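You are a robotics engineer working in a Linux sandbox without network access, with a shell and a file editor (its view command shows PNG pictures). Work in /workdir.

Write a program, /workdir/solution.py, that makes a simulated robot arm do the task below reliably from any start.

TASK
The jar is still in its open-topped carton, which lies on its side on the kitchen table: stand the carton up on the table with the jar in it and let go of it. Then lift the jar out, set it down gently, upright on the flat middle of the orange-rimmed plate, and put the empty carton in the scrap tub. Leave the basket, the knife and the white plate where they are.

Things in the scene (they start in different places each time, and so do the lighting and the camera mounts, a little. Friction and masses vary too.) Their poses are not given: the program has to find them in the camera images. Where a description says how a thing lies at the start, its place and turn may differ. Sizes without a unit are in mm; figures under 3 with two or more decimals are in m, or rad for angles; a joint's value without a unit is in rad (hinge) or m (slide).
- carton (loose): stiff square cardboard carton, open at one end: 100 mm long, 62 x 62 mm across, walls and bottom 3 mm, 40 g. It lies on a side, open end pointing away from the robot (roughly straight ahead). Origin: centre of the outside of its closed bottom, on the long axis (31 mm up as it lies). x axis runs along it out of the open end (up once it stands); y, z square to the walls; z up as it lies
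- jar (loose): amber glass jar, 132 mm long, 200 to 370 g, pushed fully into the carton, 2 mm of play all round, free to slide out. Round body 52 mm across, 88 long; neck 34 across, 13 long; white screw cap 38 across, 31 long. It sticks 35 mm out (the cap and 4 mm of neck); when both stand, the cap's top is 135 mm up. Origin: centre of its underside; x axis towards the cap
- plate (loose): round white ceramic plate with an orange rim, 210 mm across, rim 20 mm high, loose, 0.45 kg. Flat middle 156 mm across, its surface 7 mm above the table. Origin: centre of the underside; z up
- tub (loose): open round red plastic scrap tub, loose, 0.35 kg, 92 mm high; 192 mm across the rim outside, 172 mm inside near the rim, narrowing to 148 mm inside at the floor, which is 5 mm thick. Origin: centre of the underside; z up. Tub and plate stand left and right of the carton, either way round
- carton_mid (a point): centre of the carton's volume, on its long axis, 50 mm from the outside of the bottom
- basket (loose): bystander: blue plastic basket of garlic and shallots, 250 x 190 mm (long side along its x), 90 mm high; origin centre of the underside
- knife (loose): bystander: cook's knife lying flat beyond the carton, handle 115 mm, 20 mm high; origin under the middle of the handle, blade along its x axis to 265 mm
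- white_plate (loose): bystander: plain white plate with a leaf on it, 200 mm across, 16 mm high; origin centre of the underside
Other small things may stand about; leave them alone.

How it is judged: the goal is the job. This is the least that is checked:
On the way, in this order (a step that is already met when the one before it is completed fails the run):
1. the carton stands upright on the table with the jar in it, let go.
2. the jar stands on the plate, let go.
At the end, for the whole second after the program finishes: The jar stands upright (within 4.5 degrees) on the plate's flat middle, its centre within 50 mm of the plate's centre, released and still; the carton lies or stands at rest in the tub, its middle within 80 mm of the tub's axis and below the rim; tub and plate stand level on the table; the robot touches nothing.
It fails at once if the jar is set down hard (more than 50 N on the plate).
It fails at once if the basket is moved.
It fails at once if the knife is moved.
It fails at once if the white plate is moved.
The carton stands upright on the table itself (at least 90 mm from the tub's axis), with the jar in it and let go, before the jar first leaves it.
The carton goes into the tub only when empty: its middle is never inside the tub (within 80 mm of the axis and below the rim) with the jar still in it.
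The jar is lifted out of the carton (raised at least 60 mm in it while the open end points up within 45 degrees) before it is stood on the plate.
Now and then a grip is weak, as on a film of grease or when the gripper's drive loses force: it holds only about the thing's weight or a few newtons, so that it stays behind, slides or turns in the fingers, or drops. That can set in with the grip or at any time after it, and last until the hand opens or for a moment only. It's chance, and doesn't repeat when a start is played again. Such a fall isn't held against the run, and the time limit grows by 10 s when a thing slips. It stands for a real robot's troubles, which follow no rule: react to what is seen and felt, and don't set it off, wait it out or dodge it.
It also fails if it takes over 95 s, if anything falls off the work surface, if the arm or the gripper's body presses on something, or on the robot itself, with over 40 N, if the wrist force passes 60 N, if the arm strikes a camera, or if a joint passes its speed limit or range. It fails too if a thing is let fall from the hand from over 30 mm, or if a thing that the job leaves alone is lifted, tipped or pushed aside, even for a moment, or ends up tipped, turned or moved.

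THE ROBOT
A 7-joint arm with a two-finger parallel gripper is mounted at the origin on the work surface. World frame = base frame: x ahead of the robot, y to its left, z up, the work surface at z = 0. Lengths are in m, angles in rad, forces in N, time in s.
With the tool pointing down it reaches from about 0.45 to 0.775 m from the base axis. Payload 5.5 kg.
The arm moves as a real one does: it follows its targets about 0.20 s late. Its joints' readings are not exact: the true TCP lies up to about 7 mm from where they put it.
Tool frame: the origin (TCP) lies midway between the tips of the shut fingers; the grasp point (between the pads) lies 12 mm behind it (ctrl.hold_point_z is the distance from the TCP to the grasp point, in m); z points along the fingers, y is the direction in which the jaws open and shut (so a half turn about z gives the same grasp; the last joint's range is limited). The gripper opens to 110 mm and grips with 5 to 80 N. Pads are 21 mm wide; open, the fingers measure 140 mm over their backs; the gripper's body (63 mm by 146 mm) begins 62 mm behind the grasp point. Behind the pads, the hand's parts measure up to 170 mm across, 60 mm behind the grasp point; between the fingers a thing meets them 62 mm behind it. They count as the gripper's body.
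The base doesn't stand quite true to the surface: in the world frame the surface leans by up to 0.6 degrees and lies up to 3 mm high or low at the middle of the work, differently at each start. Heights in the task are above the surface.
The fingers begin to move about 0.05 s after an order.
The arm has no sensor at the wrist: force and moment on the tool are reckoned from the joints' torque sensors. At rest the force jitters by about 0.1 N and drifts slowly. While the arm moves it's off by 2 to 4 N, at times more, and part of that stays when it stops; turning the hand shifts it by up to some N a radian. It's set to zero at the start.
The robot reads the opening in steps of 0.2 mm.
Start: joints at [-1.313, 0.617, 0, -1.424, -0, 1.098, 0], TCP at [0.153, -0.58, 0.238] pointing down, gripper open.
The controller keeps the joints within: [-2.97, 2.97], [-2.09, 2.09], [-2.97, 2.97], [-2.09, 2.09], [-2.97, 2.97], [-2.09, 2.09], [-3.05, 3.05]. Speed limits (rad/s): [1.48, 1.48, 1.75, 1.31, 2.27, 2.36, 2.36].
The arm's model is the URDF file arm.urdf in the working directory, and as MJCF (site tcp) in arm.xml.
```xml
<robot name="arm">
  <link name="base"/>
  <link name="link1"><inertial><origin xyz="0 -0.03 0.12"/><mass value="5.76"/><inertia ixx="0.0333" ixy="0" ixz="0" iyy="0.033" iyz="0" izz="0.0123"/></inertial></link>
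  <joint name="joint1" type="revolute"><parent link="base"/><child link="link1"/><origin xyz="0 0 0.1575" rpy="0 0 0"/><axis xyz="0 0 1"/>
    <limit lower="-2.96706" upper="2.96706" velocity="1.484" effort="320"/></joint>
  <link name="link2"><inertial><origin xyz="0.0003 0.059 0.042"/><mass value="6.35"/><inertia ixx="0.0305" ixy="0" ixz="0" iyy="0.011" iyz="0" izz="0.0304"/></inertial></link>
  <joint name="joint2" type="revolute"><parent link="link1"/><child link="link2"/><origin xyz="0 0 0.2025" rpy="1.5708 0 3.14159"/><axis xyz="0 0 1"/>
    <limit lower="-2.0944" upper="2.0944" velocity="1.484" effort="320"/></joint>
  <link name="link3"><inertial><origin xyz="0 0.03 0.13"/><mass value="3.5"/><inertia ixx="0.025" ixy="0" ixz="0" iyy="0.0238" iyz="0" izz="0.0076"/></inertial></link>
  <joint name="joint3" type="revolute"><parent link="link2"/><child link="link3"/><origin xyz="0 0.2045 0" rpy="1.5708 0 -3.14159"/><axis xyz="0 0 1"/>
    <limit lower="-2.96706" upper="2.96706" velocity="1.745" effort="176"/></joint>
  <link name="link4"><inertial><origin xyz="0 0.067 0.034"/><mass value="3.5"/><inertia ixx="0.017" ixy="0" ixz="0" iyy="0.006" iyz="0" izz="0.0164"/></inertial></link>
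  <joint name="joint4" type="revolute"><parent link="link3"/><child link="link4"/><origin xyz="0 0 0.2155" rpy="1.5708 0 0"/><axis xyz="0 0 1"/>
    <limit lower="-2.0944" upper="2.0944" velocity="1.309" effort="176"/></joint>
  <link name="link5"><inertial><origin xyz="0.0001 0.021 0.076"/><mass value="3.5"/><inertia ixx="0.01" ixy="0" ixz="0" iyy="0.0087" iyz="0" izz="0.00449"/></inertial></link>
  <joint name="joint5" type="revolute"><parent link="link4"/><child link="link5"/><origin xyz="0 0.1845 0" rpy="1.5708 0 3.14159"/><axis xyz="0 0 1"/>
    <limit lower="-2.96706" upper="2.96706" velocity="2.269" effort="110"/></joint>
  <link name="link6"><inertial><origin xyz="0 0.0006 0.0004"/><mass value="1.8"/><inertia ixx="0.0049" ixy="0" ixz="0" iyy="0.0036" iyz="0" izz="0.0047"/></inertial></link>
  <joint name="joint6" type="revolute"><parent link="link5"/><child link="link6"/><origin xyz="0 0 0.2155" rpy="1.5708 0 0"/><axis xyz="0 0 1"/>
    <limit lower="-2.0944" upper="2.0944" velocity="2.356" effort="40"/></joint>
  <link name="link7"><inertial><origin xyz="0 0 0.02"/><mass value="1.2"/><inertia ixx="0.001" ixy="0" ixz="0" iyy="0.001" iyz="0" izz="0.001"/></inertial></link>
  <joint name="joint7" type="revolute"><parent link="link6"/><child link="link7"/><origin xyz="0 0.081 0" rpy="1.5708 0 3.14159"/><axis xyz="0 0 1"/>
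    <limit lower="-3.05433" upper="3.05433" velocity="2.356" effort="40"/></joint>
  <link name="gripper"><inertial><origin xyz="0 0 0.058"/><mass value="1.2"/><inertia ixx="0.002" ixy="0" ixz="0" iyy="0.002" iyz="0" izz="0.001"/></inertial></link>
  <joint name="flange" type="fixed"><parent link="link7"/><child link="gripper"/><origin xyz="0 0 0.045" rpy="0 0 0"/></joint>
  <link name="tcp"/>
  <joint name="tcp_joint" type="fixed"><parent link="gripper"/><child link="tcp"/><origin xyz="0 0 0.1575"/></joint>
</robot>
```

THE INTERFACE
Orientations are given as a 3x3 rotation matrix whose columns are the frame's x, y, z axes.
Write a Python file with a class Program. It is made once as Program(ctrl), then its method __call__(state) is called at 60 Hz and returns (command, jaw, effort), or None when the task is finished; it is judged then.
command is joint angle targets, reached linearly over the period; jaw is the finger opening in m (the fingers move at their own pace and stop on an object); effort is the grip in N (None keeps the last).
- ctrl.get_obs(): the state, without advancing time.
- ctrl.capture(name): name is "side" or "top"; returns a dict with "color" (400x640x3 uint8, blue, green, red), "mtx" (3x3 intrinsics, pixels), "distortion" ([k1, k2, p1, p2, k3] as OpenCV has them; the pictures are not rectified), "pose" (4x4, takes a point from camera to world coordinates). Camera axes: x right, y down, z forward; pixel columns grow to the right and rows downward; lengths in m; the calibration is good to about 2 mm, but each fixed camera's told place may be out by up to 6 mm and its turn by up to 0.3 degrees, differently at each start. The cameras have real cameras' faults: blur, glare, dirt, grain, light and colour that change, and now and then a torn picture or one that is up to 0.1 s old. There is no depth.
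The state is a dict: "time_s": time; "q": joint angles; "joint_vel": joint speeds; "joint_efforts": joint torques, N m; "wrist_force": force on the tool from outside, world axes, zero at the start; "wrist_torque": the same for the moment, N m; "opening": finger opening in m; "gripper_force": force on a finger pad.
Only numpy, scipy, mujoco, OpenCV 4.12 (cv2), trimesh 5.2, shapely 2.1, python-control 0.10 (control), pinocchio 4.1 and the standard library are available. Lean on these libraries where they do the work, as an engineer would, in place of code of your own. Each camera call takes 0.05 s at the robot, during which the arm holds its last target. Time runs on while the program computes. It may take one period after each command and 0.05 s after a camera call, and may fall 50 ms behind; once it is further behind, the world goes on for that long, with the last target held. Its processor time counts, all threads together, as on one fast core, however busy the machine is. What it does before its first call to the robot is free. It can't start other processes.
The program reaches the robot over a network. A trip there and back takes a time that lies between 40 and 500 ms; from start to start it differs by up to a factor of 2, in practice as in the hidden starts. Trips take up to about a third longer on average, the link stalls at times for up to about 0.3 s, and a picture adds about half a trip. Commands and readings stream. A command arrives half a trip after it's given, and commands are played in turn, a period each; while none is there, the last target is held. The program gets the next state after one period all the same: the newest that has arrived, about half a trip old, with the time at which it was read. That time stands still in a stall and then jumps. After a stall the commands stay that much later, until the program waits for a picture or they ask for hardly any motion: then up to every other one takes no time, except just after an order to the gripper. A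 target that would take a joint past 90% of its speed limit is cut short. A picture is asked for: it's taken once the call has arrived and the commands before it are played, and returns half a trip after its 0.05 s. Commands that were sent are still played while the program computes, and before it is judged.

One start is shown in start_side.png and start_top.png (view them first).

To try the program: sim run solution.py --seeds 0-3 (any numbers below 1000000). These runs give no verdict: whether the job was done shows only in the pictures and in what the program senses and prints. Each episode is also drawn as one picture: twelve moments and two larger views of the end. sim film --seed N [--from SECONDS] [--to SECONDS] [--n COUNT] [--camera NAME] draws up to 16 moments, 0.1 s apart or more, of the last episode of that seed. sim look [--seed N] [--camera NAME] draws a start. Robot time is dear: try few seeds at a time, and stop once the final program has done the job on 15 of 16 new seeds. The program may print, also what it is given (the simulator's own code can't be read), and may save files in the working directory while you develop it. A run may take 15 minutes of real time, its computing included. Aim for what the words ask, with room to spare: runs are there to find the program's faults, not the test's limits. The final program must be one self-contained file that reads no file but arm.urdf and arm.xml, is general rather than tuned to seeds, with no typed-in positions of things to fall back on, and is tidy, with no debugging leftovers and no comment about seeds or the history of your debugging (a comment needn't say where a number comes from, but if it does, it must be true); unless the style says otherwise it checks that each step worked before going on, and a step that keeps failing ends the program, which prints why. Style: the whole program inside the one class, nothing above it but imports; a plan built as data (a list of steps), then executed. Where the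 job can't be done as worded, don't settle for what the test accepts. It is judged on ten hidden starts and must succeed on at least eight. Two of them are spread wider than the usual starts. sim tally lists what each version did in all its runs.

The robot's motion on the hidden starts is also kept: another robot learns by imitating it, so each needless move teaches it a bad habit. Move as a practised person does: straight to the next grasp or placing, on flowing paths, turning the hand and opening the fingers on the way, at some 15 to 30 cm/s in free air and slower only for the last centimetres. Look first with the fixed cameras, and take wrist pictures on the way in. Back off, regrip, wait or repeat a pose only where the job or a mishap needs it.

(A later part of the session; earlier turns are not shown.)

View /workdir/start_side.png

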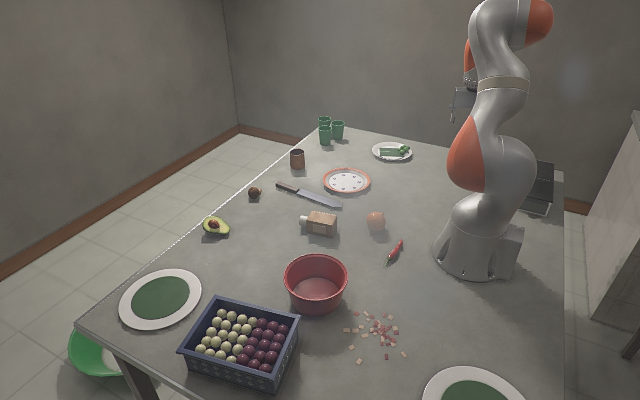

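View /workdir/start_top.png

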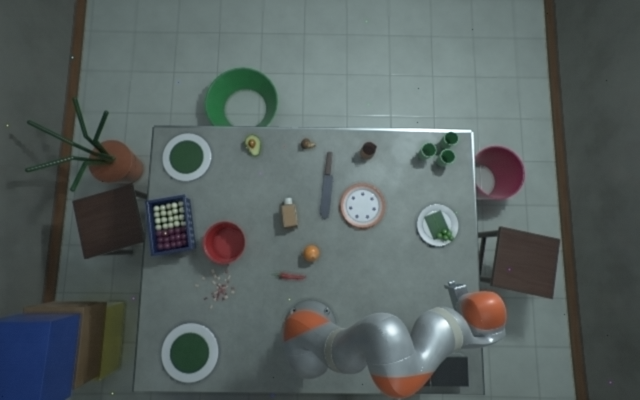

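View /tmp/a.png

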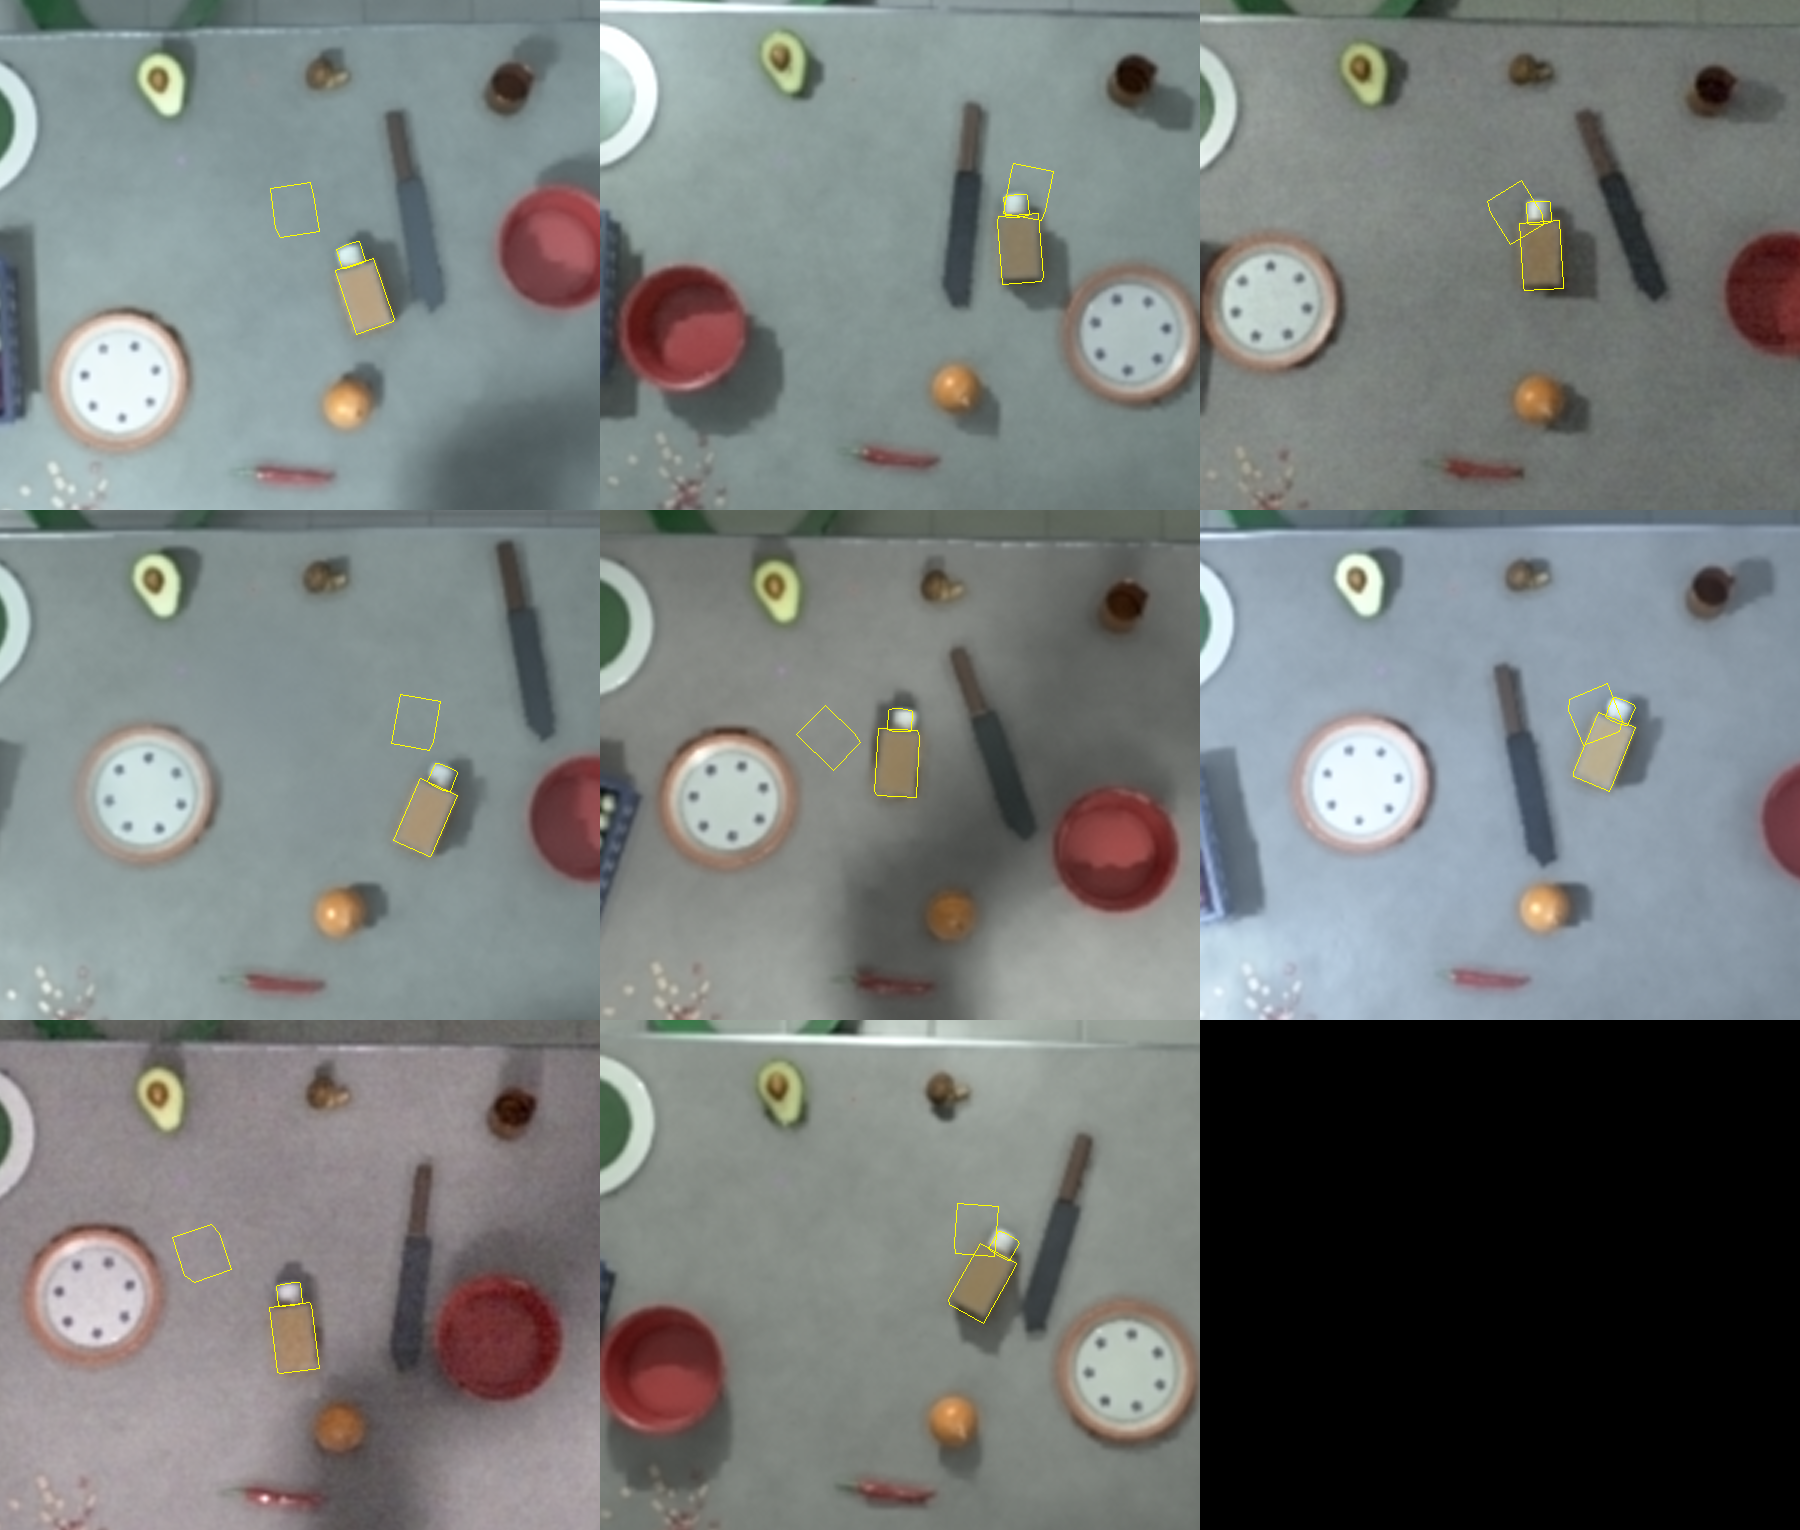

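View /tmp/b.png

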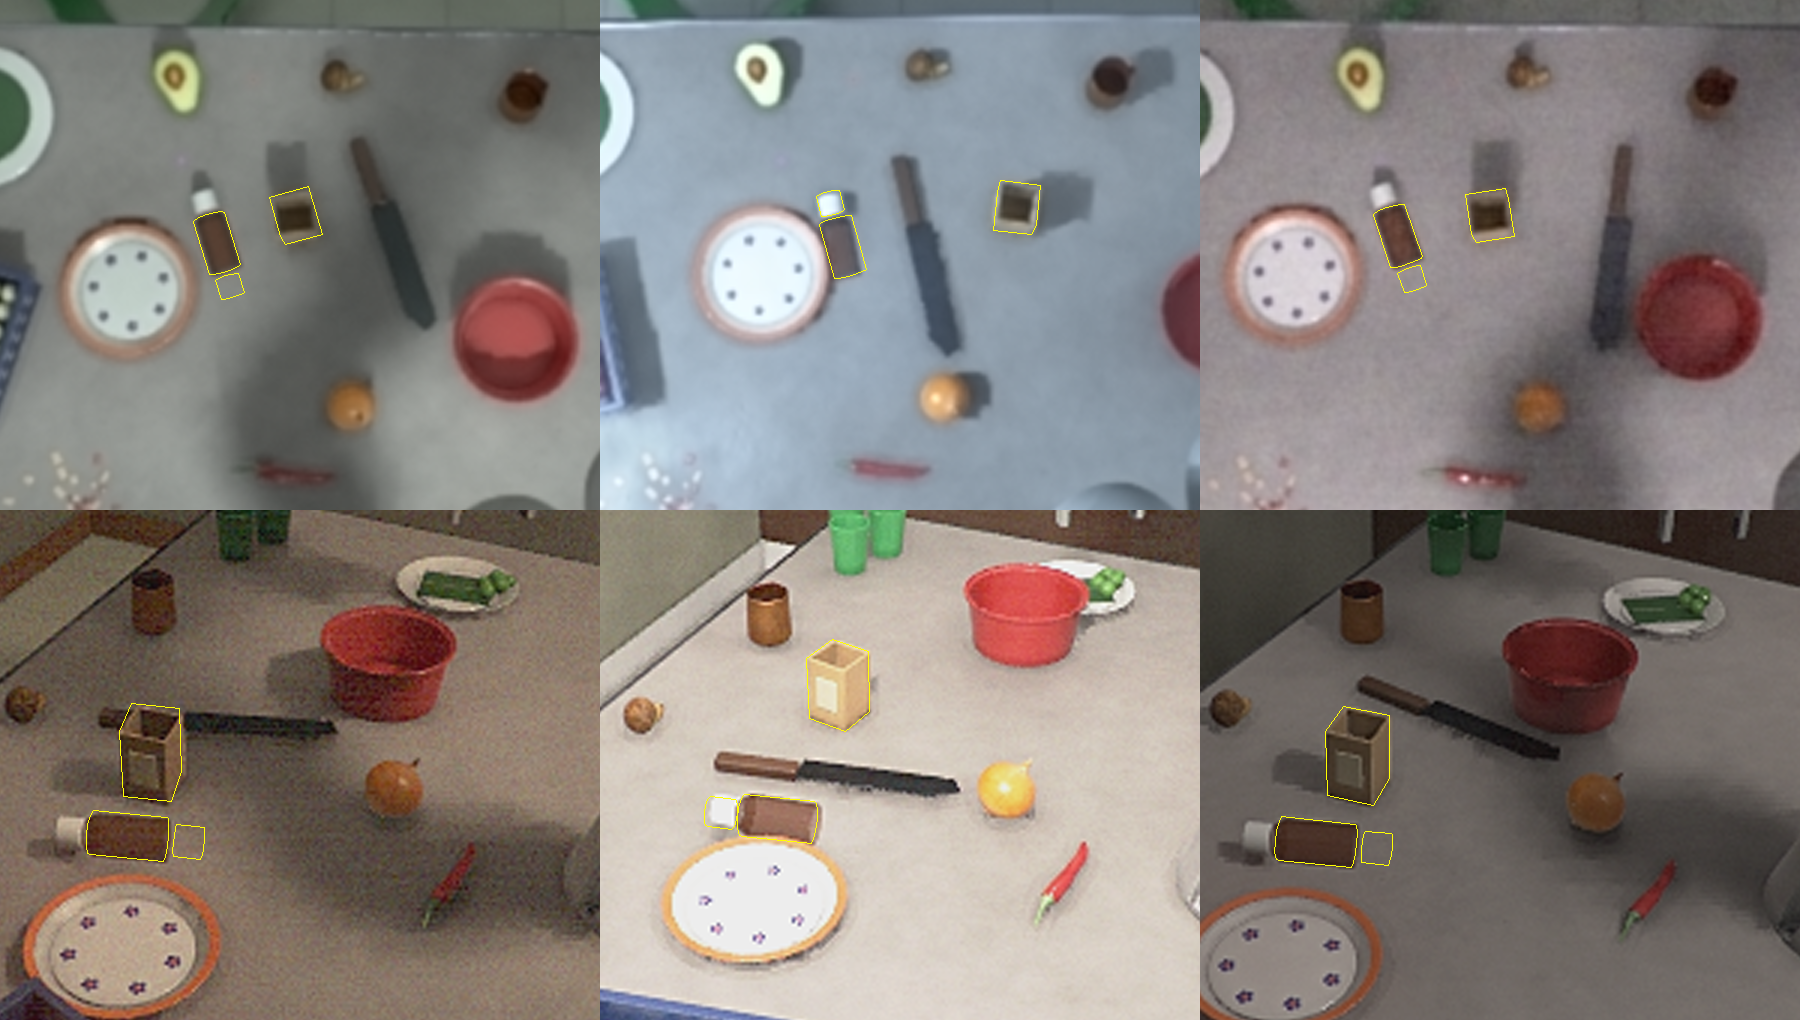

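```bash
cd /workdir; cat > dev/dbg.py <<'E'
from off import *
f=sorted(glob.glob('data/cap_*.pkl'))[2]
o=dict(pickle.load(open(f,'rb'))[:2]);p=mk(o)
inv=p._inverse
def w(pose,q):
    q2,e=inv(pose,q)
    if e>.003 or np.any(abs(q2)>p.JOINT_RANGE-.03): print(pose,q2,e)
    return q2,e
p._inverse=w
p(dict(q=Q0,time_s=0,wrist_force=[0,0,0],opening=.11))
E
python dev/dbg.py
```

```text
[0.631 0.044 0.1   0.07  0.992] [ 0.063  0.848  0.009 -2.065  0.003 -0.764 -0.009] 1.0369176165891656e-06
[0.627 0.039 0.103 0.072 0.974] [ 0.042  0.83   0.018 -2.075 -0.011 -0.737 -0.013] 1.1520852680946638e-06
```

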